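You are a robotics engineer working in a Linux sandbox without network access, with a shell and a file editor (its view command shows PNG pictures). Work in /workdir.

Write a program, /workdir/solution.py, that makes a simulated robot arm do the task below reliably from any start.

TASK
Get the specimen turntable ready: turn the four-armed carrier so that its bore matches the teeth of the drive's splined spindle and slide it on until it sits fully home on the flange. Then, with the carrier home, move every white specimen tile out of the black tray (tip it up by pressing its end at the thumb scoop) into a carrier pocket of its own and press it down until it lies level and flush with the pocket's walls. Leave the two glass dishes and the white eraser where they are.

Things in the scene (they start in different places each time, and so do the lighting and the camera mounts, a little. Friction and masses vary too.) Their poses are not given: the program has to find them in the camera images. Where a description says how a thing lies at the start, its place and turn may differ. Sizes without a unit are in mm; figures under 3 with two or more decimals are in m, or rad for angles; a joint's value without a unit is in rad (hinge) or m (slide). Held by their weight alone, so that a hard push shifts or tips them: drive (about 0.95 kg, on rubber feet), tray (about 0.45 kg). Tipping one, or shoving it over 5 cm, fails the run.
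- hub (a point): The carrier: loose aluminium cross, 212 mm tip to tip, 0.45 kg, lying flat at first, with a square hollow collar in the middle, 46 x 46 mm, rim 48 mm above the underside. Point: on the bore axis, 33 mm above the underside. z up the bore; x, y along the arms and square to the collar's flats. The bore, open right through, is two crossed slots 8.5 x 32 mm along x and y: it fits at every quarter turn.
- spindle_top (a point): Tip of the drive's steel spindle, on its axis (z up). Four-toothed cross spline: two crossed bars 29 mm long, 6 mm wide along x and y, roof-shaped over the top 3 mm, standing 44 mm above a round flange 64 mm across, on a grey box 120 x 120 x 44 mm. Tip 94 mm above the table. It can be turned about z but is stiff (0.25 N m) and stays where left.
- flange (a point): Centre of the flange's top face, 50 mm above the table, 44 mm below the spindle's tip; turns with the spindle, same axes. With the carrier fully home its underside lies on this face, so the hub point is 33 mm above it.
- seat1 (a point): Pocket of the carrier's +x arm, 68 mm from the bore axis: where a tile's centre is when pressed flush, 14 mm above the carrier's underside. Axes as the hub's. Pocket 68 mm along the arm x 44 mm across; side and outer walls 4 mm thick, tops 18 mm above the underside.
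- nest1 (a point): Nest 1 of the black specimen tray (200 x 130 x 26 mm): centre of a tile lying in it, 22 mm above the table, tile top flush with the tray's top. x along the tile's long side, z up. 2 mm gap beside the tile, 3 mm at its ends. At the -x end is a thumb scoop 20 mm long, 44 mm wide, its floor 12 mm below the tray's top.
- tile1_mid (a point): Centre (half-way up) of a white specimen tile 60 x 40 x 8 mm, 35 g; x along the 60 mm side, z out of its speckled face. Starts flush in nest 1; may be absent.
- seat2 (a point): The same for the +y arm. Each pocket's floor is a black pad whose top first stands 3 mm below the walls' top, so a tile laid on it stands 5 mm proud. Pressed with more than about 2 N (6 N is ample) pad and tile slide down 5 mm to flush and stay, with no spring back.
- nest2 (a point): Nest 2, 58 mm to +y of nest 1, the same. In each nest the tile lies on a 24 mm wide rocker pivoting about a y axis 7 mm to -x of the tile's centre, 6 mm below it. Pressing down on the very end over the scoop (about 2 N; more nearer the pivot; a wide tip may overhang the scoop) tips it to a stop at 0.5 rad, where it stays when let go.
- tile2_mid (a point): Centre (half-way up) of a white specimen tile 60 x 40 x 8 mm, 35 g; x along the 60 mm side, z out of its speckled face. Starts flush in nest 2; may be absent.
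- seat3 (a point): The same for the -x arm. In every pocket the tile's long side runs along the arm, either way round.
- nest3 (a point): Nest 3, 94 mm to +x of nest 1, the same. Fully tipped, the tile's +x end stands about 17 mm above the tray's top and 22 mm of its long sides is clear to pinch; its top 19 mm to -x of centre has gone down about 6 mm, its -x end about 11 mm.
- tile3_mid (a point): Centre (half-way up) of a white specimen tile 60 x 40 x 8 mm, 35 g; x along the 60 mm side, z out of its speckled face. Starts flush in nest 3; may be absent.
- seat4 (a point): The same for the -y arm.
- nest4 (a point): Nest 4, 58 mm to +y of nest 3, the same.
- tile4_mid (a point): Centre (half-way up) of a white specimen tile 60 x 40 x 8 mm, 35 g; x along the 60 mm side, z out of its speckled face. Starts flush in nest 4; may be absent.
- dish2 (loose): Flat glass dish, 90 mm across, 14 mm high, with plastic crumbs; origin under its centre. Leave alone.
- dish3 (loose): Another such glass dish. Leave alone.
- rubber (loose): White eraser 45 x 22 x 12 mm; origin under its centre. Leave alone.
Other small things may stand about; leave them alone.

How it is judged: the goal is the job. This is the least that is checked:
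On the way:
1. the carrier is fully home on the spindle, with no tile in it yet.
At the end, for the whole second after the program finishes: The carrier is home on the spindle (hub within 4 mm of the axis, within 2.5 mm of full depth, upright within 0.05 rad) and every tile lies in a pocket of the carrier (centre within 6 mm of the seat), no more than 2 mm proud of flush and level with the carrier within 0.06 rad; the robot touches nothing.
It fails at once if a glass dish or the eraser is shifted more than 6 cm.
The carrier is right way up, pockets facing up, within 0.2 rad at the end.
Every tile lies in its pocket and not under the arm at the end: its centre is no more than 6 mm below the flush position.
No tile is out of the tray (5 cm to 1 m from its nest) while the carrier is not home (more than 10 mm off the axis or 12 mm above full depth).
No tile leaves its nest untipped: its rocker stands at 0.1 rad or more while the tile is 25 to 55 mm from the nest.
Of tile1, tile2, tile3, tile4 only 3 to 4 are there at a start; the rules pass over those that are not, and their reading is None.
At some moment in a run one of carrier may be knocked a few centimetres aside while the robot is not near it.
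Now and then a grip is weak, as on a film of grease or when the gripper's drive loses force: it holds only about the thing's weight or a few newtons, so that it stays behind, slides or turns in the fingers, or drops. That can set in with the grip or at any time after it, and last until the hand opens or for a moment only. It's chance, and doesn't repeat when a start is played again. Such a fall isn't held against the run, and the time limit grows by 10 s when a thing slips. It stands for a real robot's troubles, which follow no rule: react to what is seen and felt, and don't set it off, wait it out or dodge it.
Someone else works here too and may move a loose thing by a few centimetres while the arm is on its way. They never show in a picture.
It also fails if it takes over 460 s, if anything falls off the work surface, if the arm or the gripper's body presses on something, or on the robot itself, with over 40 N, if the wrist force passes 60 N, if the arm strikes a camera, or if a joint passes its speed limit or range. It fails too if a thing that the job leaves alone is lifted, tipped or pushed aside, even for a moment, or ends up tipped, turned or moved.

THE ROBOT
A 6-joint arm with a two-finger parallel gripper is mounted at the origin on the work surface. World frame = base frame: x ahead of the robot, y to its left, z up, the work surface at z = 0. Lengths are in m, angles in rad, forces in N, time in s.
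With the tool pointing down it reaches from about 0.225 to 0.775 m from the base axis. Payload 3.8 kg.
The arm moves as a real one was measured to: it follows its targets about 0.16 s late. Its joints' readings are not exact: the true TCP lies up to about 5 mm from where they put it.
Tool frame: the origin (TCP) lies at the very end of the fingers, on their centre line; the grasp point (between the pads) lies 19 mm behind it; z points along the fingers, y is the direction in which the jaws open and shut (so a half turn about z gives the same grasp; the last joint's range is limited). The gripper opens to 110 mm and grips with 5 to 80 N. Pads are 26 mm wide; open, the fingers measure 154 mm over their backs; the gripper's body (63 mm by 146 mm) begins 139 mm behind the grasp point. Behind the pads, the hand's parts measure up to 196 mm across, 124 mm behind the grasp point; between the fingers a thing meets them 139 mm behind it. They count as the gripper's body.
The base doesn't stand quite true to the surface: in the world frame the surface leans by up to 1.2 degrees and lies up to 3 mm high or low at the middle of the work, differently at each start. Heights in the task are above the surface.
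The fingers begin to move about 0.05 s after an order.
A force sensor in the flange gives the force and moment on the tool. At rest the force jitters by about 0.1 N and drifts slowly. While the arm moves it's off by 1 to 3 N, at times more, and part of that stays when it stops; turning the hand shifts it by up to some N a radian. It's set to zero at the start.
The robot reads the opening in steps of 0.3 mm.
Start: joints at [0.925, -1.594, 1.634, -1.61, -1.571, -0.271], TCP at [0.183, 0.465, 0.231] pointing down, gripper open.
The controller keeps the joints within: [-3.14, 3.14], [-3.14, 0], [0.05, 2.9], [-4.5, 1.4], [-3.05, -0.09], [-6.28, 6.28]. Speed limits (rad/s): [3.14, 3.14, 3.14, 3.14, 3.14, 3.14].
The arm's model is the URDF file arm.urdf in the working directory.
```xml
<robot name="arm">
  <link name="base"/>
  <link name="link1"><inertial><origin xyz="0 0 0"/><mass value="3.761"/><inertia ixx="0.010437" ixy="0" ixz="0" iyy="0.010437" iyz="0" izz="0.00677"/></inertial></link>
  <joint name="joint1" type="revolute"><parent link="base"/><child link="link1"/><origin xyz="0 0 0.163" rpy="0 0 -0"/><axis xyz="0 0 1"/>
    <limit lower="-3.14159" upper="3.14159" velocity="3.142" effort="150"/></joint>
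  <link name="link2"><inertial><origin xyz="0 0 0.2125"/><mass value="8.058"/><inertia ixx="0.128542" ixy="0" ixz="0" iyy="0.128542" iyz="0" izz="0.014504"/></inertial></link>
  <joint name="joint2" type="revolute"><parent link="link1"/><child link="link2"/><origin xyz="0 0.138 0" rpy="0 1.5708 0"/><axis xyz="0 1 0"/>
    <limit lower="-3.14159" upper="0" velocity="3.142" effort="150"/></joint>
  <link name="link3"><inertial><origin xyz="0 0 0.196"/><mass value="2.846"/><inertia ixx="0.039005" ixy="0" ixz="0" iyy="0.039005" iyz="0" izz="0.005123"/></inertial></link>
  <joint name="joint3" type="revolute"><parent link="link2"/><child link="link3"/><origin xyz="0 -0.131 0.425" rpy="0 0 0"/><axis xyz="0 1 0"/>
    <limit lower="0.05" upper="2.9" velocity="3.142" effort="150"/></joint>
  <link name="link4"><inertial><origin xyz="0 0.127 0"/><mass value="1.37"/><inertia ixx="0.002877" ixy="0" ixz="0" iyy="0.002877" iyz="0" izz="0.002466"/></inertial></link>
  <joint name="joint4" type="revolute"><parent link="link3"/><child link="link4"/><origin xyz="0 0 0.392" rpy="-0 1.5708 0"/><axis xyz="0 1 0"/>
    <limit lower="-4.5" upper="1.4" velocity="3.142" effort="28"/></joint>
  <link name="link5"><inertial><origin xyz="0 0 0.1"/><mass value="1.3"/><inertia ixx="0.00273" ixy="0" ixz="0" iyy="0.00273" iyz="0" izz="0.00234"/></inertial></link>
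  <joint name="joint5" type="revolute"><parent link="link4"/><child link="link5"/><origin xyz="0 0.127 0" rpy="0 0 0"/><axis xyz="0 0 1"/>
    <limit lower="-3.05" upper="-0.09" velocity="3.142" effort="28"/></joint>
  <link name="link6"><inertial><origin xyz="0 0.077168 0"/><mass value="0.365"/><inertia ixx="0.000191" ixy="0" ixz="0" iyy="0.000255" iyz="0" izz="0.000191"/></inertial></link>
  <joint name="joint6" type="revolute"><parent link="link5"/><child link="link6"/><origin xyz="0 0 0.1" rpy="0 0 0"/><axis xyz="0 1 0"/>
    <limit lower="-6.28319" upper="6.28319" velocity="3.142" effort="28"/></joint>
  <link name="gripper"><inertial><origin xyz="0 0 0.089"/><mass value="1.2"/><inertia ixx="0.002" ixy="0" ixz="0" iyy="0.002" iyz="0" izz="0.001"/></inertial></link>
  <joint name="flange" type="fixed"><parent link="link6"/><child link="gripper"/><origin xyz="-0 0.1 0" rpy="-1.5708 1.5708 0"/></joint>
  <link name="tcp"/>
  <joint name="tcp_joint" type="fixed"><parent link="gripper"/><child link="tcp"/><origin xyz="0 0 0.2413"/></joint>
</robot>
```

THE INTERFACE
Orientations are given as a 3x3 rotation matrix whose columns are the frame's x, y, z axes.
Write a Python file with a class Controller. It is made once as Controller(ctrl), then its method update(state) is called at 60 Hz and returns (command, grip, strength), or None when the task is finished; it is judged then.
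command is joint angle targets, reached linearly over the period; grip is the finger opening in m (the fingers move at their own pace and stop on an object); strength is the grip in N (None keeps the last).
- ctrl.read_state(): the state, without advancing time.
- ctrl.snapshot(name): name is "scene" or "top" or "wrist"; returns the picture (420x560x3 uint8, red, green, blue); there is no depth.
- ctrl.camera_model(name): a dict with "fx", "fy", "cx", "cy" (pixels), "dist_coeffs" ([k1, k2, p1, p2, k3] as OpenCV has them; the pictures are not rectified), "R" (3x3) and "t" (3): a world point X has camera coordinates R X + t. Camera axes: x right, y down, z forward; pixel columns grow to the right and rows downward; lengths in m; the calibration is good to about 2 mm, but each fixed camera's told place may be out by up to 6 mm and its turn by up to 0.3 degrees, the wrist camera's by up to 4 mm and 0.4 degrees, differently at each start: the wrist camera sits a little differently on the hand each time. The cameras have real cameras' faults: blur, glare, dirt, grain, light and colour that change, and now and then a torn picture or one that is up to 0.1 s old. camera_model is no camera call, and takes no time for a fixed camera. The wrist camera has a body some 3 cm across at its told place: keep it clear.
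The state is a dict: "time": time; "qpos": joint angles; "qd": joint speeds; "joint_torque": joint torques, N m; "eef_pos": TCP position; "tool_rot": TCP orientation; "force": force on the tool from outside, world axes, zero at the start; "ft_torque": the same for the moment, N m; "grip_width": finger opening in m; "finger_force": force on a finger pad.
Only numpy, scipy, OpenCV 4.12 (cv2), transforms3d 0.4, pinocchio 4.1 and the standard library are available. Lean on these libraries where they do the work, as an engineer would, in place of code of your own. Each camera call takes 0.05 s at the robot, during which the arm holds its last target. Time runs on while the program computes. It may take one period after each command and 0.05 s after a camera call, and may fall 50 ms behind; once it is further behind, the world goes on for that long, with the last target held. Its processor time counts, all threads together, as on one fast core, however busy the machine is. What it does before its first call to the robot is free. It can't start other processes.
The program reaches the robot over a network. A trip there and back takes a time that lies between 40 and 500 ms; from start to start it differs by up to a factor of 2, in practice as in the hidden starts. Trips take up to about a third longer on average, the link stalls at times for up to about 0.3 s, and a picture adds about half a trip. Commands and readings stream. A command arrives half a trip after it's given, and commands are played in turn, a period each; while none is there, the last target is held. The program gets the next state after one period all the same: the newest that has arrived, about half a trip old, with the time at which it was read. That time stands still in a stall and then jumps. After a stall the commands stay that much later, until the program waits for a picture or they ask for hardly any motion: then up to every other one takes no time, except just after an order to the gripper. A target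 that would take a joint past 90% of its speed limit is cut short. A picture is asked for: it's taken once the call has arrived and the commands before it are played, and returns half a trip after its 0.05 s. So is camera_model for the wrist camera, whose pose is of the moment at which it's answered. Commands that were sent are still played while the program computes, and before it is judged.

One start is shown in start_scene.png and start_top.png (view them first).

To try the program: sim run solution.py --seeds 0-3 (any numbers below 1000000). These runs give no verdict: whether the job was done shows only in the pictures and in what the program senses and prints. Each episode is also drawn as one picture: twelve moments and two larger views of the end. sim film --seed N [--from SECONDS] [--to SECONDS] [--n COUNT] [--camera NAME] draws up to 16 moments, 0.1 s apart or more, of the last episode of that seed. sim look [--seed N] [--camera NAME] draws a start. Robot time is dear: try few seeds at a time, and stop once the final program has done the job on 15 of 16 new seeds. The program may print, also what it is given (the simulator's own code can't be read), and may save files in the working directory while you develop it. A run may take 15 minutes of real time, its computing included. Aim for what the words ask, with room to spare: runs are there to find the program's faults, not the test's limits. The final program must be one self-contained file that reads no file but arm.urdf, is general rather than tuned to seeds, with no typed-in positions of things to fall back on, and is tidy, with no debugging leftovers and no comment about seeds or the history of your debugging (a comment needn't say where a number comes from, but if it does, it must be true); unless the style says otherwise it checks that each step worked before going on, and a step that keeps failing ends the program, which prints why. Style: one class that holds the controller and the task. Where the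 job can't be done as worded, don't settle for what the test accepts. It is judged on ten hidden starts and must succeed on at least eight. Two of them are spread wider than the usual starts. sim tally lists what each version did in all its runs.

```bash
cd /workdir; ls -la; sim --help; sim run --help; sim film --help; sim look --help; nproc; free -g
```

View /workdir/start_scene.png

View /workdir/start_top.png

```text
total 528
drwxr-xr-x  3 agent agent   4096 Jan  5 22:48 .
drwxr-xr-x 23 root  root    4096 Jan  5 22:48 ..
-rw-r--r--  1 agent agent   2853 Jan  1  1970 arm.urdf
drwxr-xr-x  2 agent agent   4096 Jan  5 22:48 pics
-rw-r--r--  1 agent agent 282107 Jan  1  1970 start_scene.png
-rw-r--r--  1 agent agent 240148 Jan  1  1970 start_top.png
usage: sim [-h] {run,look,film,tally} ...

positional arguments:
  {run,look,film,tally}

options:
  -h, --help            show this help message and exit
usage: sim run [-h] [--seeds SEEDS] [--film] program

positional arguments:
  program

options:
  -h, --help     show this help message and exit
  --seeds SEEDS
  --film
usage: sim film [-h] [--seed SEED] [--from START] [--to STOP] [--n N]
                [--camera CAMERA]

options:
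  -h, --help       show this help message and exit
  --seed SEED
  --from START
  --to STOP
  --n N
  --camera CAMERA
usage: sim look [-h] [--seed SEED] [--camera CAMERA]

options:
  -h, --help       show this help message and exit
  --seed SEED
  --camera CAMERA
4
               total        used        free      shared  buff/cache   available
Mem:               7           0           7           0           0           7
Swap:              0           0           0
```

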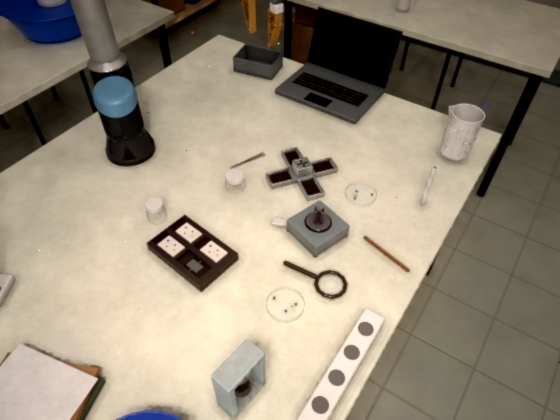

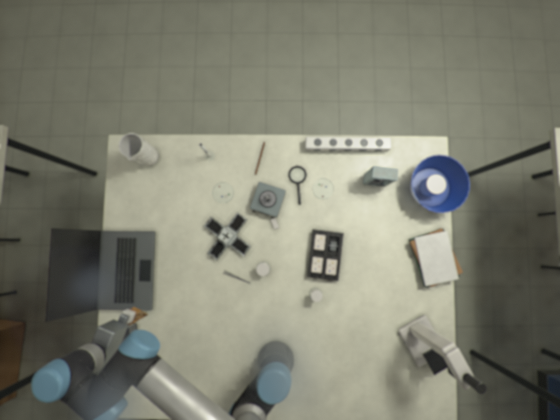

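```bash
cd /workdir; for s in 0 1 2 3 4 5; do sim look --seed $s --camera top; done; sim look --seed 0 --camera wrist; sim look --seed 1; ls pics; sim tally; python3 -c "import cv2,scipy,pinocchio,sys;print(sys.version, cv2.__version__,scipy.__version__)"; python3 -c "import matplotlib"
```

```text
picture: /workdir/pics/look_1.png
picture: /workdir/pics/look_2.png
picture: /workdir/pics/look_3.png
picture: /workdir/pics/look_4.png
picture: /workdir/pics/look_5.png
picture: /workdir/pics/look_6.png
picture: /workdir/pics/look_7.png
picture: /workdir/pics/look_8.png
look_1.png
look_2.png
look_3.png
look_4.png
look_5.png
look_6.png
look_7.png
look_8.png
no runs yet
3.13.15 (main, Aug  5 2026, 12:25:43) [GCC 15.3.0] 4.12.0 1.16.1
Traceback (most recent call last):
  File "<string>", line 1, in <module>
    import matplotlib
ModuleNotFoundError: No module named 'matplotlib'
```

```bash
cd /workdir; python3 -c "
import cv2,numpy as np
I=[cv2.imread(f'pics/look_{i}.png') for i in range(1,9)]
print([i.shape for i in I])
cv2.imwrite('m.png',np.vstack([np.hstack(I[0:3]),np.hstack(I[3:6])]))
"
```

View /workdir/m.png

View /workdir/pics/look_7.png

```text
[(420, 560, 3), (420, 560, 3), (420, 560, 3), (420, 560, 3), (420, 560, 3), (420, 560, 3), (420, 560, 3), (420, 560, 3)]
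```

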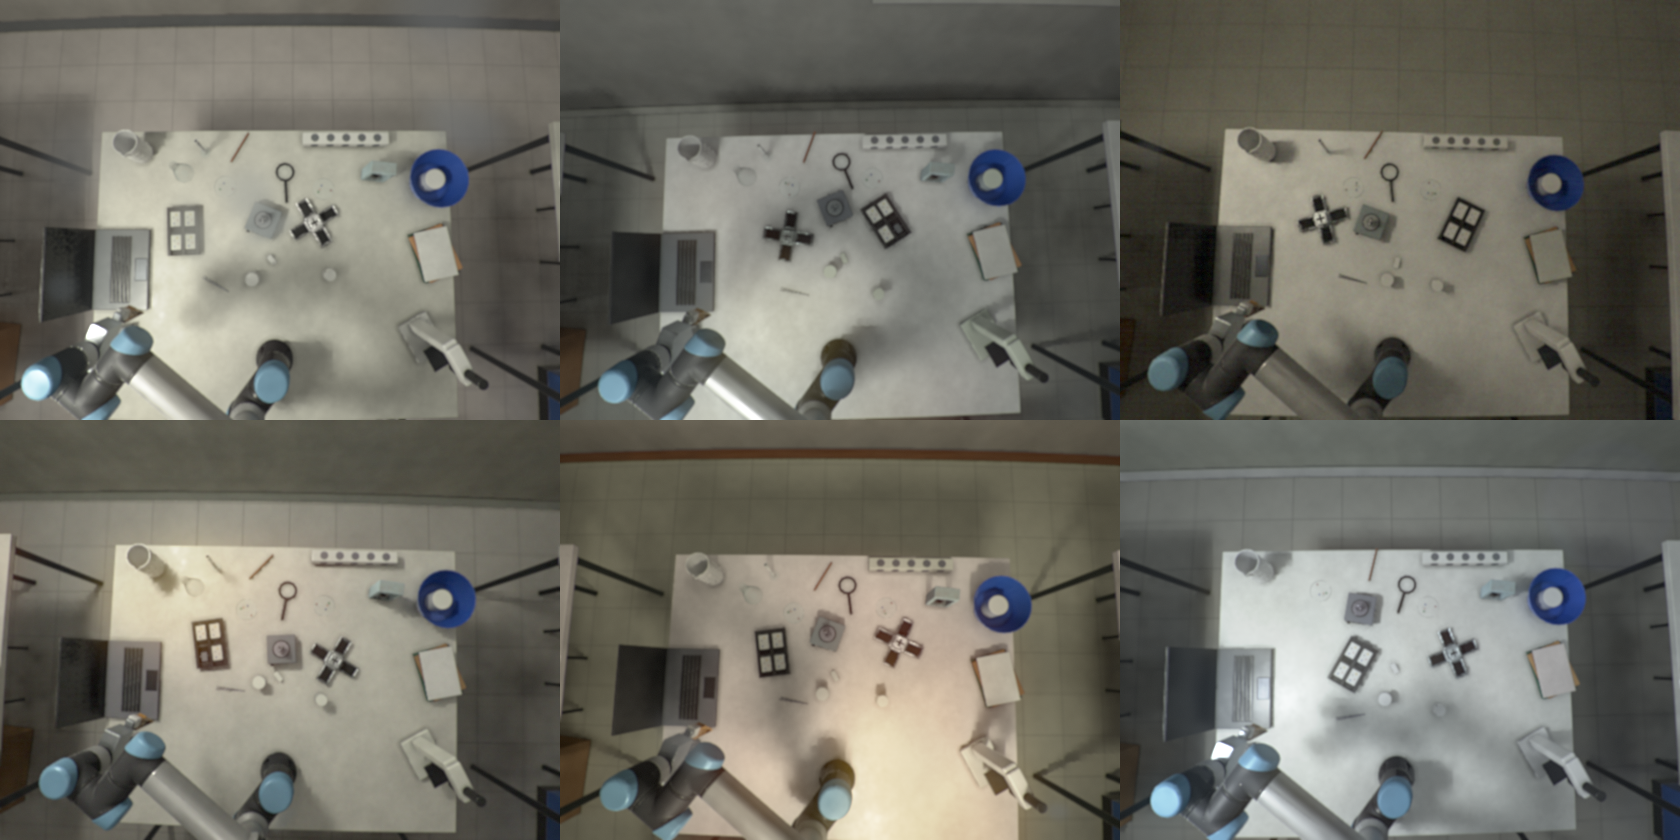

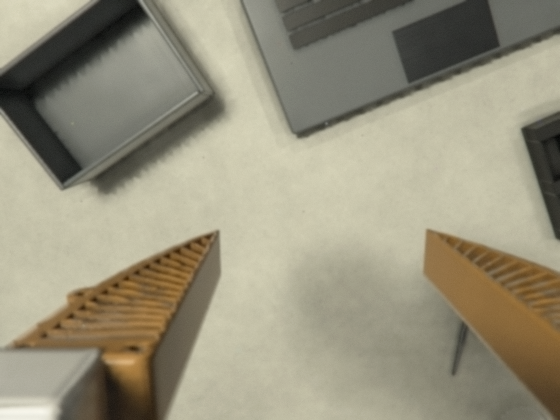

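```bash
cd /workdir; mkdir -p dev data; cat > dev/p0.py <<'E'
import numpy as np, cv2, pickle, time
np.set_printoptions(precision=4,suppress=True,linewidth=150)
class Controller:
    def __init__(s,c):
        s.c=c; s.g=s.run()
    def update(s,st):
        s.st=st
        return next(s.g,None)
    def run(s):
        c=s.c; q=np.array(s.st['qpos']); print(s.st)
        D={}
        for n in ['top','scene','wrist']:
            t=c.read_state()['time']; m=c.camera_model(n); t1=c.read_state()['time']; im=c.snapshot(n); print(n,m,t,t1,c.read_state()['time'])
            R=np.array(m['R']);p=-R.T@np.array(m['t']); print('pos',p)
            D[n]=(im,m)
        Rt=np.array(s.st['tool_rot']); print(Rt.T@R.T, Rt.T@(p-s.st['eef_pos']))
        for i in range(120):
            yield q,0.0,20
            if i%6==0: print(i,s.st['time'],s.st['grip_width'],s.st['finger_force'])
        D['closed']=(c.snapshot('wrist'),m)
        pickle.dump(D,open('data/p0_%d.pkl'%(time.time()*1000),'wb'))
        cv2.imwrite('m.png',cv2.resize(np.hstack([D['wrist'][0],D['closed'][0]])[...,::-1],None,fx=1.5,fy=1.5))
E
time sim run dev/p0.py --seeds 0-1; ls data
```

View /workdir/m.png

```text
seed 0: ran (5.16 s)
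  peaks (forces smoothed over 0.04 s; joint_speed as a share of its limit): {'wrist_N': 0.03, 'joint_speed': 0.0}
  printed:
    {'time': 0.0, 'qpos': array([ 0.9247, -1.5943,  1.6338, -1.6103, -1.5708, -0.2713]), 'qd': array([ 0.0003, -0.0002, -0.0009,  0.    , -0.0002,  0.0003]), 'joint_torque': array([ -0.0277, -23.9463, -24.5209,  -2.787 ,  -0.0336,   0.0031]), 'eef_pos': array([0.183 , 0.4653, 0.2311]), 'tool_rot': array([[-0.3661, -0.9306,  0.    ],
           [-0.9306,  0.3661,  0.    ],
           [-0.    , -0.    , -1.    ]]), 'force': array([0., 0., 0.]), 'ft_torque': array([-0.    , -0.0006,  0.0004]), 'finger_force': 0.0, 'grip_width': 0.11046}
    top {'fx': 291.75, 'fy': 291.75, 'cx': 282.0, 'cy': 217.0, 'dist_coeffs': array([-0.0317,  0.    ,  0.    ,  0.    ,  0.    ]), 'R': array([[-0.0074, -0.9999, -0.009 ],
           [-0.9967,  0.0081, -0.0807],
           [ 0.0808,  0.0084, -0.9967]]), 't': array([-0.0285,  0.5758,  1.1801])} 0.0 0.0 0.2917
    pos [ 0.4784 -0.043   1.2224]
    scene {'fx': 467.71375, 'fy': 467.71375, 'cx': 279.5, 'cy': 209.5, 'dist_coeffs': array([0., 0., 0., 0., 0.]), 'R': array([[ 0.8396,  0.5431,  0.006 ],
           [ 0.41  , -0.6265, -0.6629],
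           [-0.3562,  0.559 , -0.7487]]), 't': array([-0.4585, -0.1867,  1.4814])} 0.2917 0.2917 0.6917
    pos [ 0.9892 -0.6962  0.9882]
    wrist {'fx': 426.6966666666667, 'fy': 426.6966666666667, 'cx': 283.4433333333333, 'cy': 207.4466666666667, 'dist_coeffs': array([0., 0., 0., 0., 0.]), 'R': array([[ 0.9302, -0.367 , -0.0008],
           [-0.3584, -0.9091,  0.2123],
           [-0.0786, -0.1972, -0.9772]]), 't': array([0.0207, 0.4626, 0.5627])} 0.6917 0.9333 1.3417
    pos [0.1908 0.5391 0.4517]
    [[ 0.001   0.9772  0.2123]
     [-1.      0.0008  0.001 ]
     [ 0.0008 -0.2123  0.9772]] [-0.0716  0.0198 -0.2206]
    0 1.3583 0.11046 0.0
    6 1.4583 0.11046 0.0
    12 1.5583 0.11046 0.0
    18 1.6583 0.105726 0.0
    24 1.7583 0.071536 0.0
    30 1.8583 0.030508 0.0
    36 1.9583 0.004208 0.0
    42 2.0583 0.000526 0.0
    48 2.1583 0.000526 0.0
    54 2.2583 0.000526 0.0
    60 2.3583 0.000526 0.0
    66 2.4583 0.000526 0.0
    72 2.5583 0.000526 0.0
    78 2.6583 0.000526 0.0
    84 2.7583 0.000526 0.0
    90 2.8583 0.000526 0.0
    96 2.9583 0.000526 0.0
    102 3.0583 0.000526 0.0
    108 3.1583 0.000526 0.0
    114 3.2583 0.000526 0.0
seed 1: ran (5.97 s)
  peaks (forces smoothed over 0.04 s; joint_speed as a share of its limit): {'wrist_N': 0.03, 'joint_speed': 0.0}
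  printed:
    {'time': 0.0, 'qpos': array([ 0.9247, -1.5943,  1.6338, -1.6103, -1.5708, -0.2713]), 'qd': array([-0.0001, -0.0001, -0.0001,  0.    ,  0.0007,  0.0004]), 'joint_torque': array([ -0.4808, -23.1183, -24.5847,  -2.8369,  -0.0393,   0.0073]), 'eef_pos': array([0.183 , 0.4653, 0.2311]), 'tool_rot': array([[-0.3661, -0.9306,  0.    ],
           [-0.9306,  0.3661,  0.    ],
           [-0.    , -0.    , -1.    ]]), 'force': array([0., 0., 0.]), 'ft_torque': array([0.007 , 0.0047, 0.0027]), 'finger_force': 0.0, 'grip_width': 0.11046}
    top {'fx': 291.75, 'fy': 291.75, 'cx': 282.0, 'cy': 217.0, 'dist_coeffs': array([-0.0317,  0.    ,  0.    ,  0.    ,  0.    ]), 'R': array([[-0.0202, -0.9998, -0.0011],
           [-0.997 ,  0.0202, -0.0743],
           [ 0.0743, -0.0004, -0.9972]]), 't': array([-0.0065,  0.5723,  1.2032])} 0.0 0.0 0.4
    pos [ 0.481  -0.0175  1.2424]
    scene {'fx': 467.71375, 'fy': 467.71375, 'cx': 279.5, 'cy': 209.5, 'dist_coeffs': array([0., 0., 0., 0., 0.]), 'R': array([[ 0.8457,  0.5337, -0.0081],
           [ 0.3829, -0.6171, -0.6875],
           [-0.3719,  0.5783, -0.7261]]), 't': array([-0.4678, -0.1692,  1.4711])} 0.4 0.4 0.9833
    pos [ 1.0074 -0.7055  0.9481]
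    wrist {'fx': 426.6966666666667, 'fy': 426.6966666666667, 'cx': 283.4433333333333, 'cy': 207.4466666666667, 'dist_coeffs': array([0., 0., 0., 0., 0.]), 'R': array([[ 0.9302, -0.367 , -0.0008],
           [-0.3584, -0.9091,  0.2123],
           [-0.0786, -0.1972, -0.9772]]), 't': array([0.0207, 0.4626, 0.5627])} 0.9833 1.3333 1.9083
    pos [0.1908 0.5391 0.4517]
    [[ 0.0009  0.9772  0.2123]
     [-1.      0.0007  0.001 ]
     [ 0.0008 -0.2123  0.9772]] [-0.0716  0.0198 -0.2206]
    0 1.925 0.11046 0.0
    6 2.025 0.11046 0.0
    12 2.125 0.11046 0.0
    18 2.225 0.11046 0.0
    24 2.325 0.10888199999999999 0.0
    30 2.425 0.078111 0.0
    36 2.525 0.037609 0.0
    42 2.625 0.0057859999999999995 0.0
    48 2.725 0.000789 0.0
    54 2.825 0.000526 0.0
    60 2.925 0.000526 0.0
    66 3.025 0.000526 0.0
    72 3.125 0.000526 0.0
    78 3.225 0.000526 0.0
    84 3.325 0.000526 0.0
    90 3.425 0.000526 0.0
    96 3.525 0.000526 0.0
    102 3.625 0.000526 0.0
    108 3.725 0.000526 0.0
    114 3.825 0.000526 0.0
seed 0 drawn, picture: /workdir/pics/film_2_0.png
seed 1 drawn, picture: /workdir/pics/film_2_1.png
2 run
p0_1799215187239.pkl
p0_1799215187703.pkl

real	0m7.513s
user	0m0.022s
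sys	0m0.007s
```

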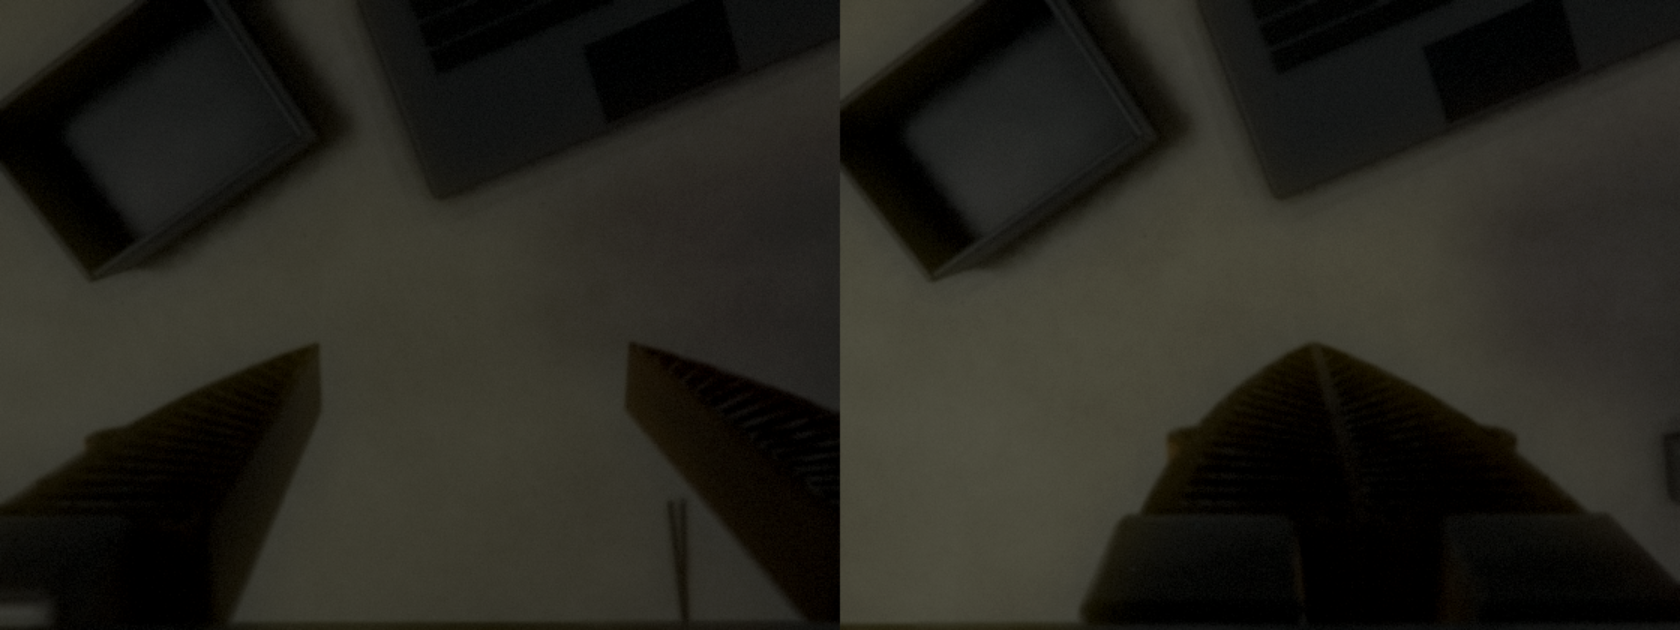

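```bash
cd /workdir; rm data/*; cat > dev/p1.py <<'E'
import numpy as np, cv2, pickle, time
class Controller:
    def __init__(s,c): s.c=c
    def update(s,st):
        D={n:(s.c.snapshot(n),s.c.camera_model(n)) for n in ['top','scene','wrist']}
        k='%d'%(time.time()*1000); print(k, s.c.read_state()['time'])
        pickle.dump(D,open('data/p1_%s.pkl'%k,'wb'))
E
sim run dev/p1.py --seeds 0-15 > log.txt; grep -A0 -E "^    [0-9]" log.txt | awk '{system("mv data/p1_"$1".pkl data/s"NR-1".pkl"); print NR-1,$2}' | tr '\n' ';'
python3 -c "
import cv2,numpy as np,pickle
D=[pickle.load(open(f'data/s{i}.pkl','rb')) for i in range(16)]
def rect(im,m,z=0.03,res=0.0025):
    X,Y=np.meshgrid(np.arange(0.85,0.2,-res),np.arange(0.55,-0.55,-res),indexing='ij')
    P=np.stack([X,Y,X*0+z],-1)@m['R'].T+m['t'];x=P[...,:2]/P[...,2:];x*=1+m['dist_coeffs'][0]*(x**2).sum(-1,keepdims=True)
    return cv2.remap(im,(x*m['fx']+[m['cx'],m['cy']]).astype('f4'),None,cv2.INTER_CUBIC)[...,::-1]
for n in ['top','scene']:
    I=[rect(*d[n]) for d in D]
    cv2.imwrite(n+'.png',np.vstack([np.hstack(I[i:i+4]) for i in range(0,16,4)]))
I=[cv2.resize(d['wrist'][0][...,::-1],None,fx=.75,fy=.75) for d in D]
cv2.imwrite('m.png',np.vstack([np.hstack(I[i:i+4]) for i in range(0,16,4)]))
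"
```

View /workdir/top.png

View /workdir/scene.png

View /workdir/m.png

```text
0 1.3417;1 ;2 1.9083;3 ;4 1.4333;5 ;6 1.2667;7 ;8 1.1167;9 ;10 1.8667;11 ;12 1.3083;13 ;14 1.9083;15 ;16 1.3833;17 ;18 1.8917;19 ;20 1.525;21 ;22 1.4;23 ;24 1.7417;25 ;26 1.425;27 ;28 1.7;29 ;30 1.4917;
mv: cannot stat 'data/p1_--.pkl': No such file or directory
mv: cannot stat 'data/p1_--.pkl': No such file or directory
mv: cannot stat 'data/p1_--.pkl': No such file or directory
mv: cannot stat 'data/p1_--.pkl': No such file or directory
mv: cannot stat 'data/p1_--.pkl': No such file or directory
mv: cannot stat 'data/p1_--.pkl': No such file or directory
mv: cannot stat 'data/p1_--.pkl': No such file or directory
mv: cannot stat 'data/p1_--.pkl': No such file or directory
mv: cannot stat 'data/p1_--.pkl': No such file or directory
mv: cannot stat 'data/p1_--.pkl': No such file or directory
mv: cannot stat 'data/p1_--.pkl': No such file or directory
mv: cannot stat 'data/p1_--.pkl': No such file or directory
mv: cannot stat 'data/p1_--.pkl': No such file or directory
mv: cannot stat 'data/p1_--.pkl': No such file or directory
mv: cannot stat 'data/p1_--.pkl': No such file or directory
Traceback (most recent call last):
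  File "<string>", line 3, in <module>
    D=[pickle.load(open(f'data/s{i}.pkl','rb')) for i in range(16)]
                   ~~~~^^^^^^^^^^^^^^^^^^^^^^^
FileNotFoundError: [Errno 2] No such file or directory: 'data/s1.pkl'
```

```text
The path /workdir/top.png does not exist. Please provide a valid path.
```

```text
The path /workdir/scene.png does not exist. Please provide a valid path.
```

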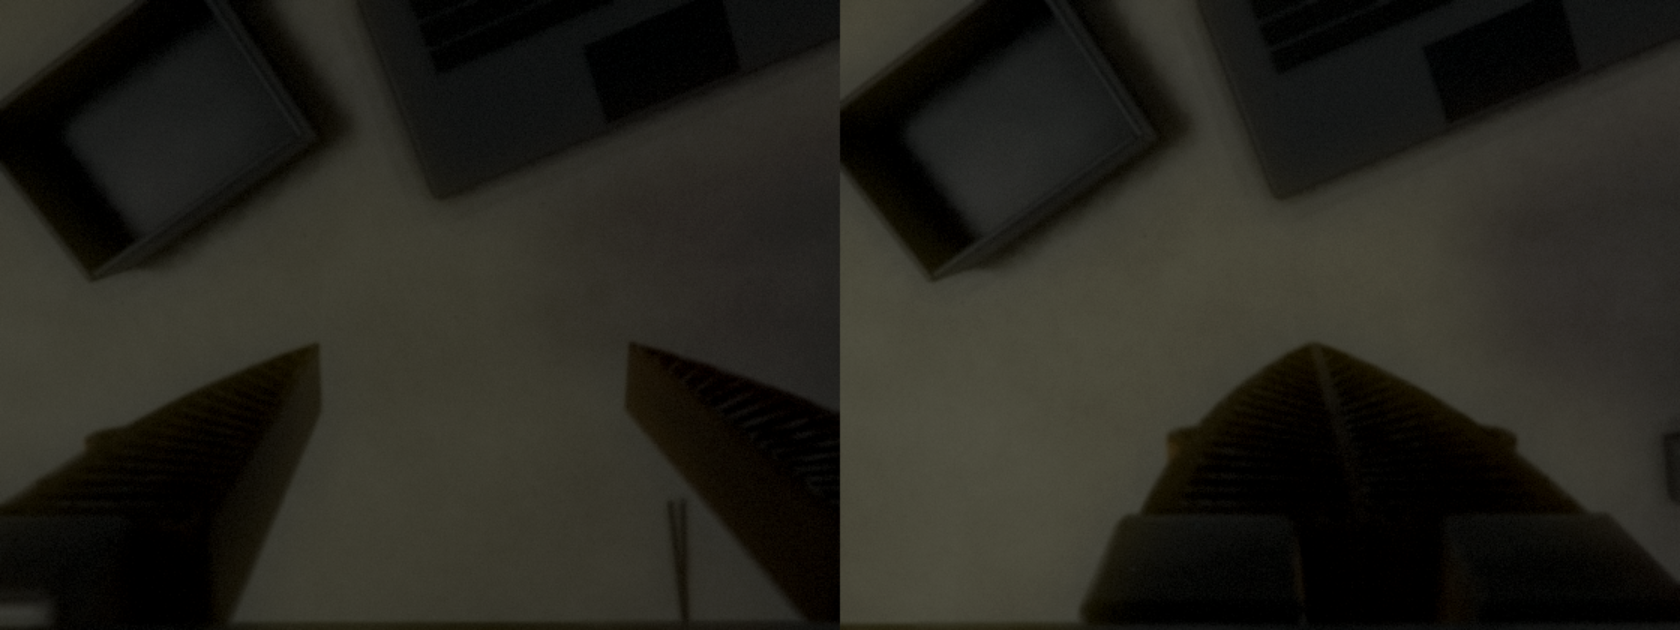

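```bash
cd /workdir; ls data; if [ -f data/s30.pkl ]; then for i in $(seq 1 15); do mv data/s$((2*i)).pkl data/s$i.pkl; done; fi
python3 -c "
import cv2,numpy as np,pickle
D=[pickle.load(open(f'data/s{i}.pkl','rb')) for i in range(16)]
def rect(im,m,z=0.03,res=0.0025):
    X,Y=np.meshgrid(np.arange(0.85,0.2,-res),np.arange(0.55,-0.55,-res),indexing='ij')
    P=np.stack([X,Y,X*0+z],-1)@m['R'].T+m['t'];x=P[...,:2]/P[...,2:];x*=1+m['dist_coeffs'][0]*(x**2).sum(-1,keepdims=True)
    return cv2.remap(im,(x*m['fx']+[m['cx'],m['cy']]).astype('f4'),None,cv2.INTER_CUBIC)[...,::-1]
for n in ['top','scene']:
    I=[rect(*d[n]) for d in D]
    cv2.imwrite(n+'.jpg',np.vstack([np.hstack(I[i:i+4]) for i in range(0,16,4)]))
I=[cv2.resize(d['wrist'][0][...,::-1],None,fx=.7,fy=.7) for d in D]
cv2.imwrite('m.jpg',np.vstack([np.hstack(I[i:i+4]) for i in range(0,16,4)]))
"
```

View /workdir/top.jpg

View /workdir/scene.jpg

View /workdir/m.jpg

```text
s0.pkl
s10.pkl
s12.pkl
s14.pkl
s16.pkl
s18.pkl
s2.pkl
s20.pkl
s22.pkl
s24.pkl
s26.pkl
s28.pkl
s30.pkl
s4.pkl
s6.pkl
s8.pkl
```

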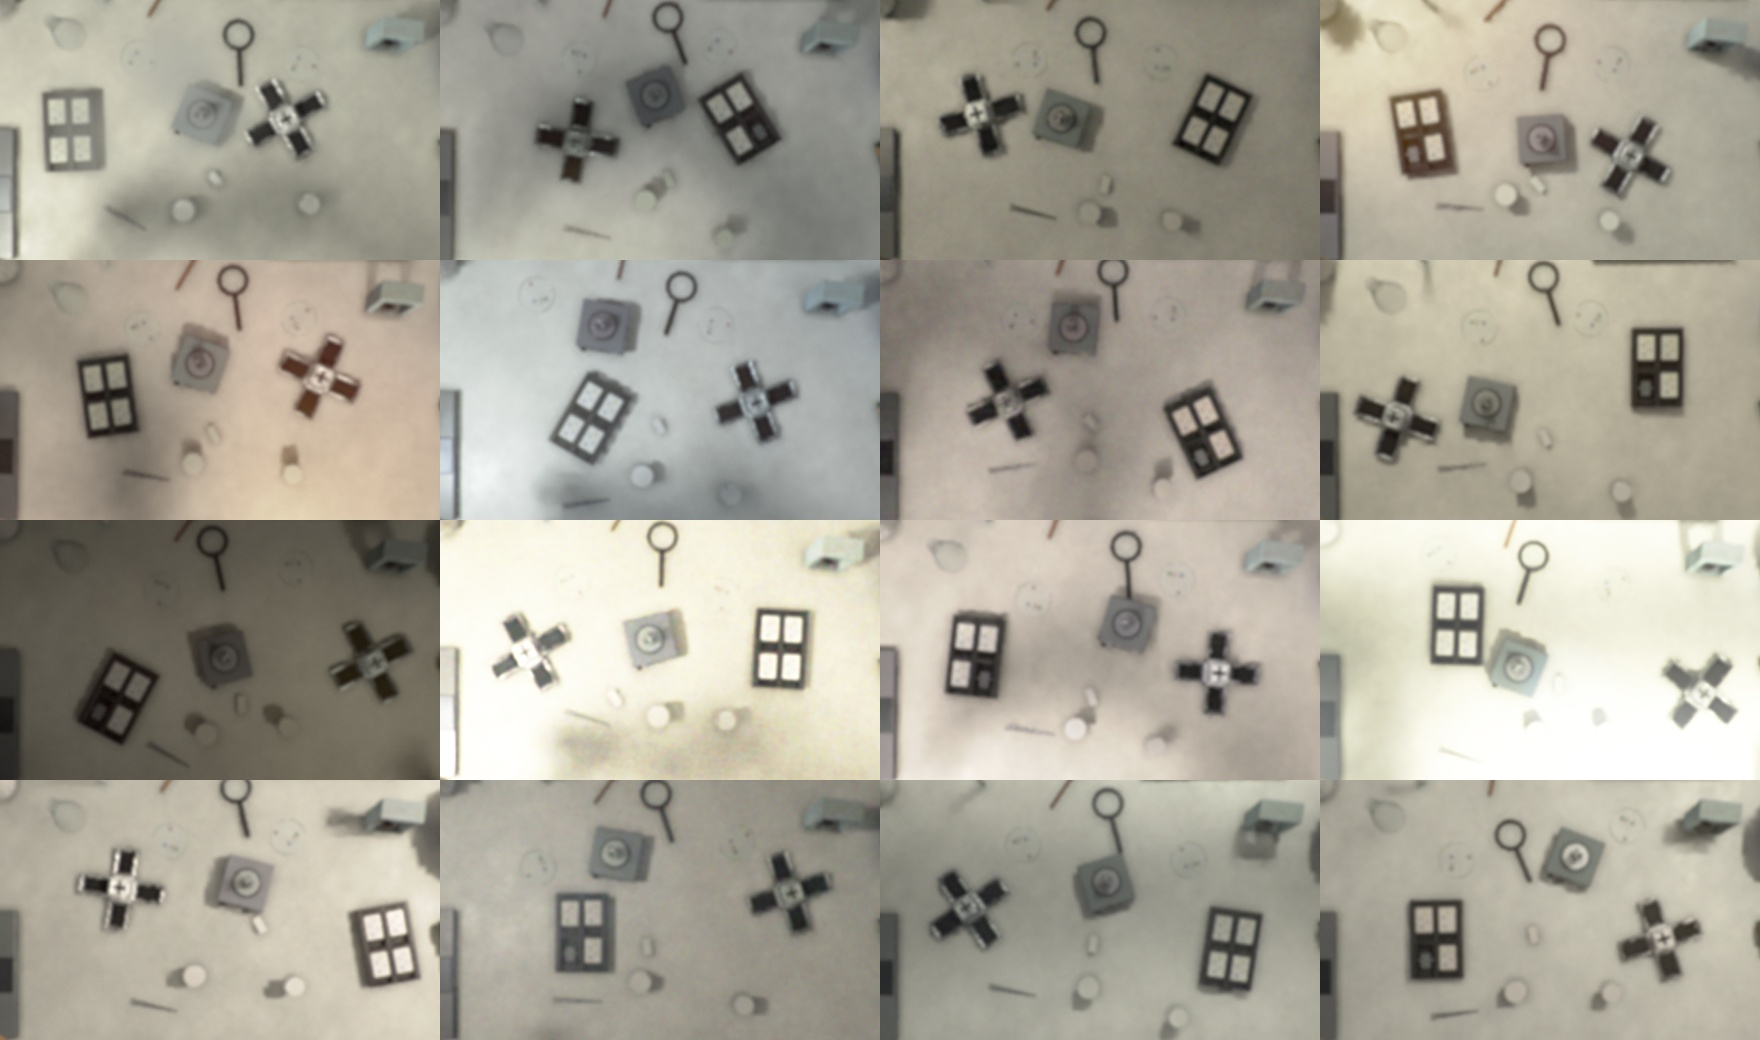

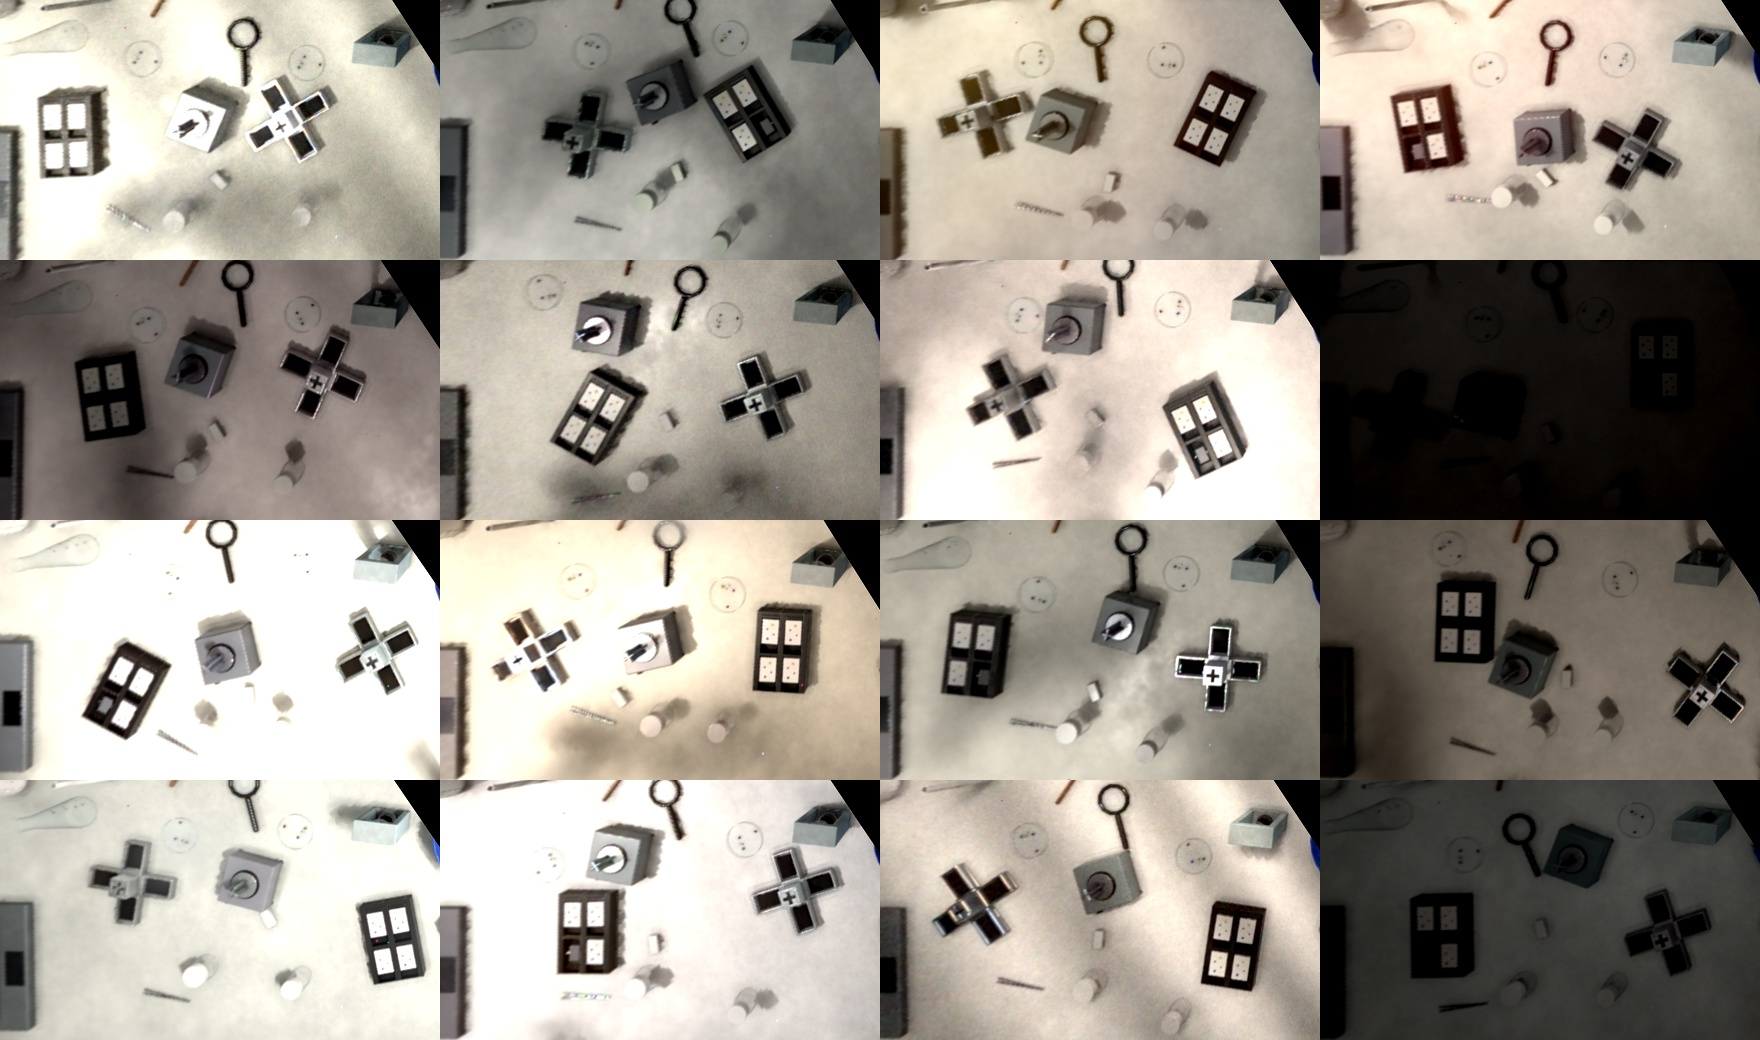

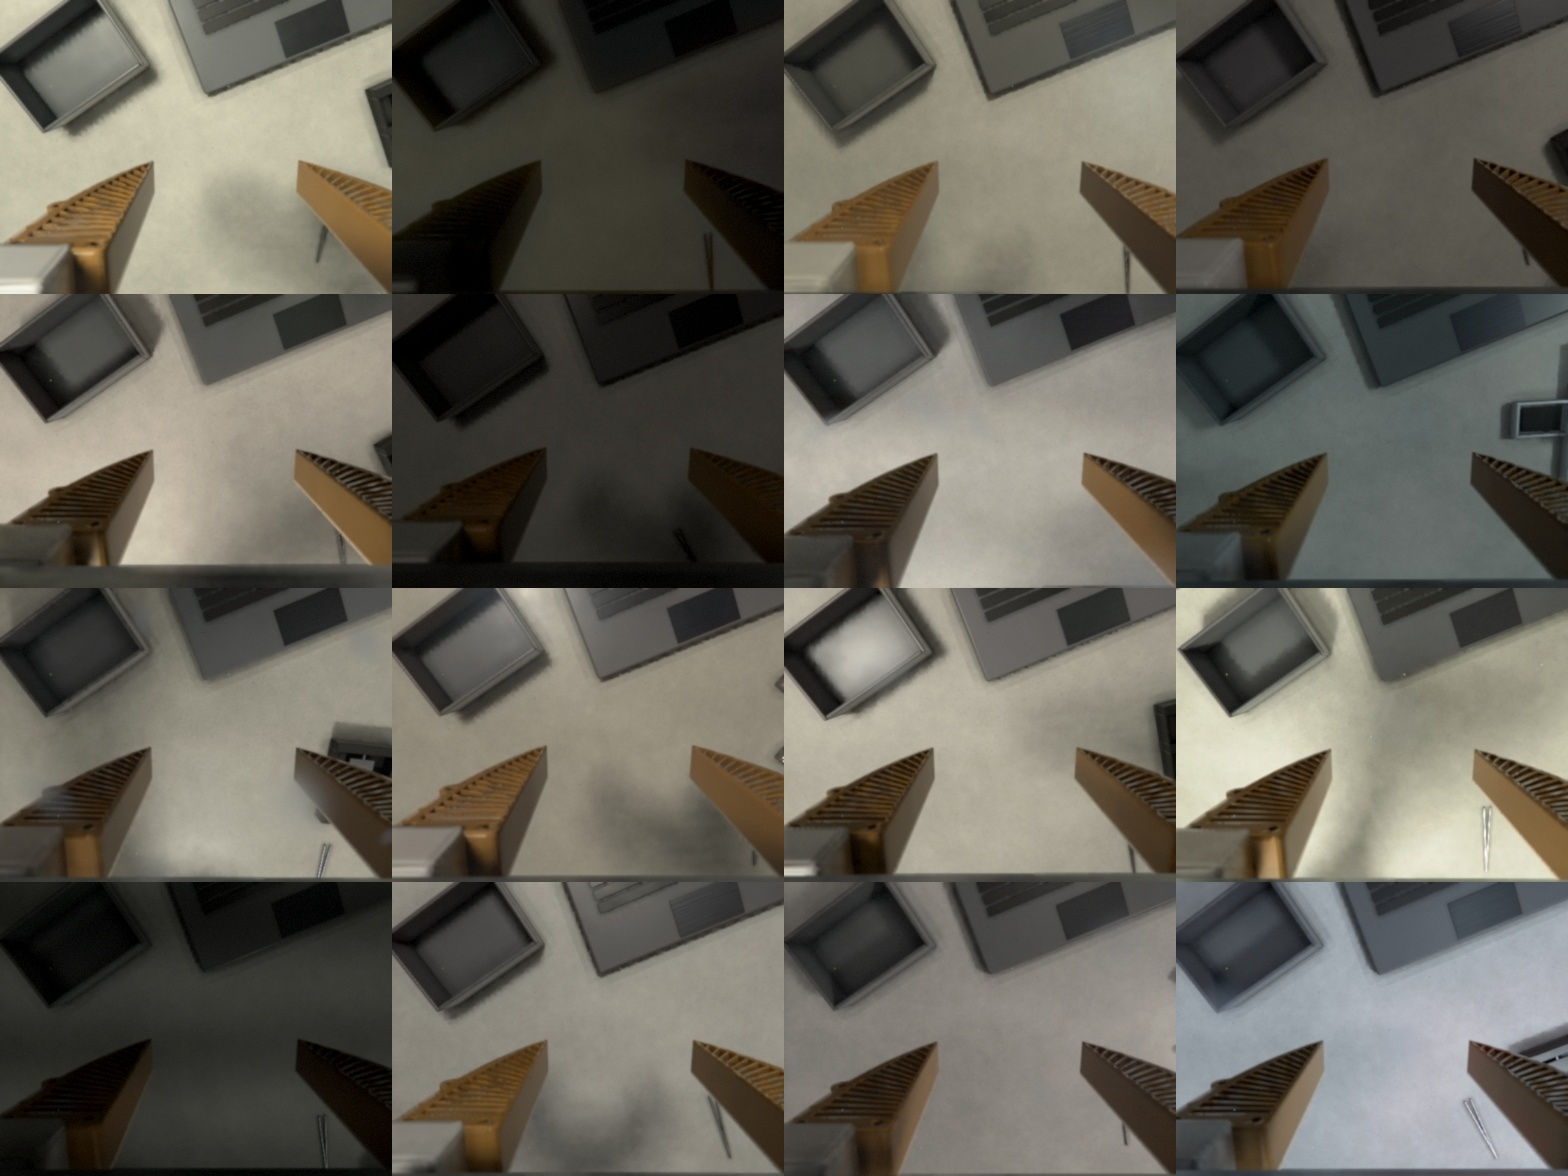

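```bash
cd /workdir; cat > dev/base.py <<'E'
import numpy as np, cv2, pickle, time, pinocchio as pin
from scipy.spatial.transform import Rotation as Rot
cv2.setNumThreads(1)
np.set_printoptions(precision=4,suppress=True,linewidth=170)
def pose(x=0,y=0,z=0,yaw=0,pitch=0):
    T=np.eye(4);T[:3,:3]=pin.rpy.rpyToMatrix(0,pitch,yaw);T[:3,3]=x,y,z;return T
DOWN=np.diag([1.,-1,-1,1])
PL={'tray':(0.026,2*np.pi,[(0,0,200,130,0)]+[(x+8,y,60,40,1) for x in(-47,47) for y in(-29,29)]),
'carrier':(0.018,np.pi/2,[(0,0,212,52,.5),(0,0,52,212,.5),(0,0,200,44,0),(0,0,44,200,0),(0,0,64,64,.7)]),
'drive':(0.044,np.pi/2,[(0,0,120,120,0)])}
def rect(im,m,z,res=0.004):
    X,Y=np.meshgrid(np.arange(0.1,0.95,res),np.arange(-0.7,0.7,res))
    P=np.stack([X,Y,X*0+z],-1)@m['R'].T+m['t'];x=P[...,:2]/P[...,2:];x*=1+m['dist_coeffs'][0]*(x**2).sum(-1,keepdims=True)
    g=np.log(im.astype('f4').mean(2)+10)
    return cv2.remap(g,(x*m['fx']+[m['cx'],m['cy']]).astype('f4'),None,cv2.INTER_LINEAR,borderMode=cv2.BORDER_REPLICATE),X,Y
def coarse(im,m,name,n=1):
    z,per,rs=PL[name];g,X,Y=rect(im,m,z);h=34
    u,v=np.meshgrid(*[np.arange(-h,h+1)*4.]*2);S=[];A=np.arange(0,per,np.pi/24)
    for a in A:
        x=u*np.cos(a)+v*np.sin(a);y=-u*np.sin(a)+v*np.cos(a);t=np.ones_like(x);M=np.zeros_like(x)
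        for cx,cy,w,l,val in rs:
            d=np.maximum(abs(x-cx)-w/2,abs(y-cy)-l/2);k=np.clip(.5-d/8,0,1);t=t*(1-k)+val*k;M[d<20]=1
        t=(t-t[M>0].mean())*M;t/=np.linalg.norm(t);M=M.astype('f4')
        f=lambda a,k:cv2.filter2D(a,-1,k.astype('f4'))
        var=f(g*g,M)-f(g,M)**2/M.sum()
        S.append(f(g,t)/np.sqrt(np.maximum(var,0)+M.sum()*0.03**2))
    S=np.array(S);out=[]
    for _ in range(n):
        k,i,j=np.unravel_index(S.argmax(),S.shape);out.append((X[i,j],Y[i,j],A[k],S[k,i,j]));S[:,np.hypot(X-X[i,j],Y-Y[i,j])<0.1]=-1
    return np.array(out)
class Base:
    def __init__(s,c):
        s.c=c;s.m=pin.buildModelFromUrdf('arm.urdf');s.d=s.m.createData();s.f=s.m.getFrameId('tcp')
        s.st=c.read_state();s.q=np.array(s.st['qpos']);s.T=s.fk(s.q);s.w=0.11;s.N=20;s.g=s.run();s.log=[]
    def update(s,st):
        s.st=st;s.log.append(np.r_[st['time'],st['eef_pos'],st['force'],s.T[:3,3],st['grip_width'],st['finger_force']])
        try: next(s.g)
        except StopIteration: return None
        return s.q,s.w,s.N
    def fk(s,q):
        pin.framesForwardKinematics(s.m,s.d,np.array(q));return s.d.oMf[s.f].homogeneous.copy()
    def ik(s,T,q):
        for _ in range(30):
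            e=pin.log6(np.linalg.inv(s.fk(q))@T).vector
            if abs(e).max()<1e-6:break
            q=q+np.linalg.solve(pin.computeFrameJacobian(s.m,s.d,q,s.f),e)
        return q
    def wait(s,t):
        for _ in range(int(t*60)):yield
    def move(s,T,v=0.25,w=1.2):
        A=s.T.copy();r=pin.log3(A[:3,:3].T@T[:3,:3]);d=T[:3,3]-A[:3,3]
        n=int(60*max(np.linalg.norm(d)/v,np.linalg.norm(r)/w,0.5))
        for i in range(1,n+1):
            u=i/n;u=u**3*(10-15*u+6*u*u);s.T=np.eye(4);s.T[:3,:3]=A[:3,:3]@pin.exp3(r*u);s.T[:3,3]=A[:3,3]+d*u;s.q=s.ik(s.T,s.q);yield
E
python3 -c "
exec(open('dev/base.py').read())
np.set_printoptions(precision=2)
for i in range(16):
    D=pickle.load(open(f'data/s{i}.pkl','rb'));t=time.time()
    print(i,*[np.r_[(o:=coarse(*D['top'],n,2))[0],o[1,3]] for n in PL],round(time.time()-t,2))
"
cat dev/base.py - > dev/p2.py <<'E'
class Controller(Base):
    def run(s):
        c=s.c;top=(c.snapshot('top'),c.camera_model('top'));D={'top':top,'wm':c.camera_model('wrist'),'q0':s.q.copy(),'views':[]}
        seed=[i for i in range(16) if np.allclose(pickle.load(open(f'data/s{i}.pkl','rb'))['top'][1]['t'],top[1]['t'])][0]
        O={n:coarse(*top,n)[0] for n in PL};D['O']=O
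        def snap(n):
            yield from s.wait(0.6)
            im=c.snapshot('wrist');st=c.read_state();D['views'].append((n,im,st,s.q.copy()))
        sg=1
        for n in sorted(O,key=lambda n:-O[n][1]):
            x,y,a,_=O[n];z={'tray':.09,'carrier':.09,'drive':.115}[n]
            for k,yaw in enumerate((np.pi+np.array([1.7,0,-1.7]))[::sg]):
                T=pose(x,y,z,yaw)@DOWN@pose(.03,-.01)
                if k==0: yield from s.move(pose(z=.16-z)@T)
                yield from s.move(T);yield from snap(n)
            if n=='tray':
                s.w=0;yield from s.move(pose(x,y,.05,yaw)@DOWN);yield from snap('closed');yield from s.wait(.3)
                f0=s.st['force'][2];i0=len(s.log)
                while s.st['force'][2]-f0<3 and s.T[2,3]>.01:
                    s.T=pose(z=-.004/60)@s.T;s.q=s.ik(s.T,s.q);yield
                yield from s.wait(.6);yield from snap('touch');D['i0']=(i0,len(s.log))
                yield from s.move(pose(z=.02)@s.T);s.w=.11
            yield from s.move(pose(z=.16-s.T[2,3])@s.T);sg=-sg
        D['log']=np.array(s.log);pickle.dump(D,open(f'data/v{seed}.pkl','wb'))
E
```

```text
0 [0.53 0.38 3.14 0.7  0.43] [ 0.55 -0.16  0.52  0.82  0.65] [0.57 0.02 1.18 0.73 0.61] 0.78
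1 [ 0.55 -0.2   0.52  0.76  0.49] [0.5  0.21 1.44 0.87 0.48] [0.61 0.01 0.39 0.9  0.63] 0.76
2 [ 0.55 -0.28  5.89  0.85  0.43] [0.56 0.3  0.26 0.83 0.45] [0.54 0.06 1.31 0.77 0.68] 0.75
3 [0.52 0.3  0.13 0.73 0.41] [ 0.46 -0.22  1.05  0.86  0.56] [ 0.48 -0.02  0.13  0.74  0.65] 0.8
4 [0.51 0.28 0.13 0.88 0.53] [ 0.56 -0.25  1.18  0.87  0.55] [0.1  0.05 0.79 0.84 0.76] 0.77
5 [0.46 0.17 2.62 0.85 0.49] [ 0.49 -0.24  0.39  0.87  0.61] [0.68 0.12 1.44 0.8  0.67] 0.74
6 [ 0.42 -0.26  3.53  0.75  0.51] [0.5  0.23 0.39 0.87 0.44] [0.68 0.06 1.44 0.78 0.77] 0.74
7 [ 0.58 -0.29  0.    0.77  0.44] [0.46 0.36 1.31 0.84 0.54] [0.46 0.12 1.44 0.79 0.64] 0.72
8 [0.4  0.26 5.76 0.75 0.5 ] [ 0.5  -0.38  0.52  0.85  0.58] [0.52 0.   0.26 0.75 0.66] 0.75
9 [ 0.52 -0.3   0.    0.81  0.46] [0.52 0.33 0.52 0.82 0.68] [0.56 0.   0.26 0.77 0.68] 0.75
10 [0.52 0.31 3.01 0.68 0.51] [ 0.47 -0.29  0.    0.85  0.45] [ 0.58 -0.07  1.31  0.71  0.62] 0.74
11 [0.58 0.21 0.   0.87 0.46] [ 0.42 -0.4   0.92  0.85  0.61] [0.1  0.09 0.79 0.77 0.74] 0.72
12 [ 0.44 -0.42  0.13  0.67  0.45] [0.58 0.25 1.44 0.76 0.5 ] [ 0.58 -0.03  1.31  0.71  0.68] 0.73
13 [0.46 0.2  0.   0.72 0.42] [ 0.57 -0.32  0.26  0.88  0.56] [0.1  0.22 0.79 0.7  0.7 ] 0.75
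14 [ 0.42 -0.33  6.15  0.89  0.5 ] [0.53 0.33 0.65 0.86 0.43] [ 0.58 -0.    0.26  0.77  0.72] 0.73
15 [0.45 0.26 0.   0.77 0.53] [ 0.45 -0.3   0.26  0.86  0.46] [ 0.72 -0.39  0.92  0.66  0.62] 0.71
```

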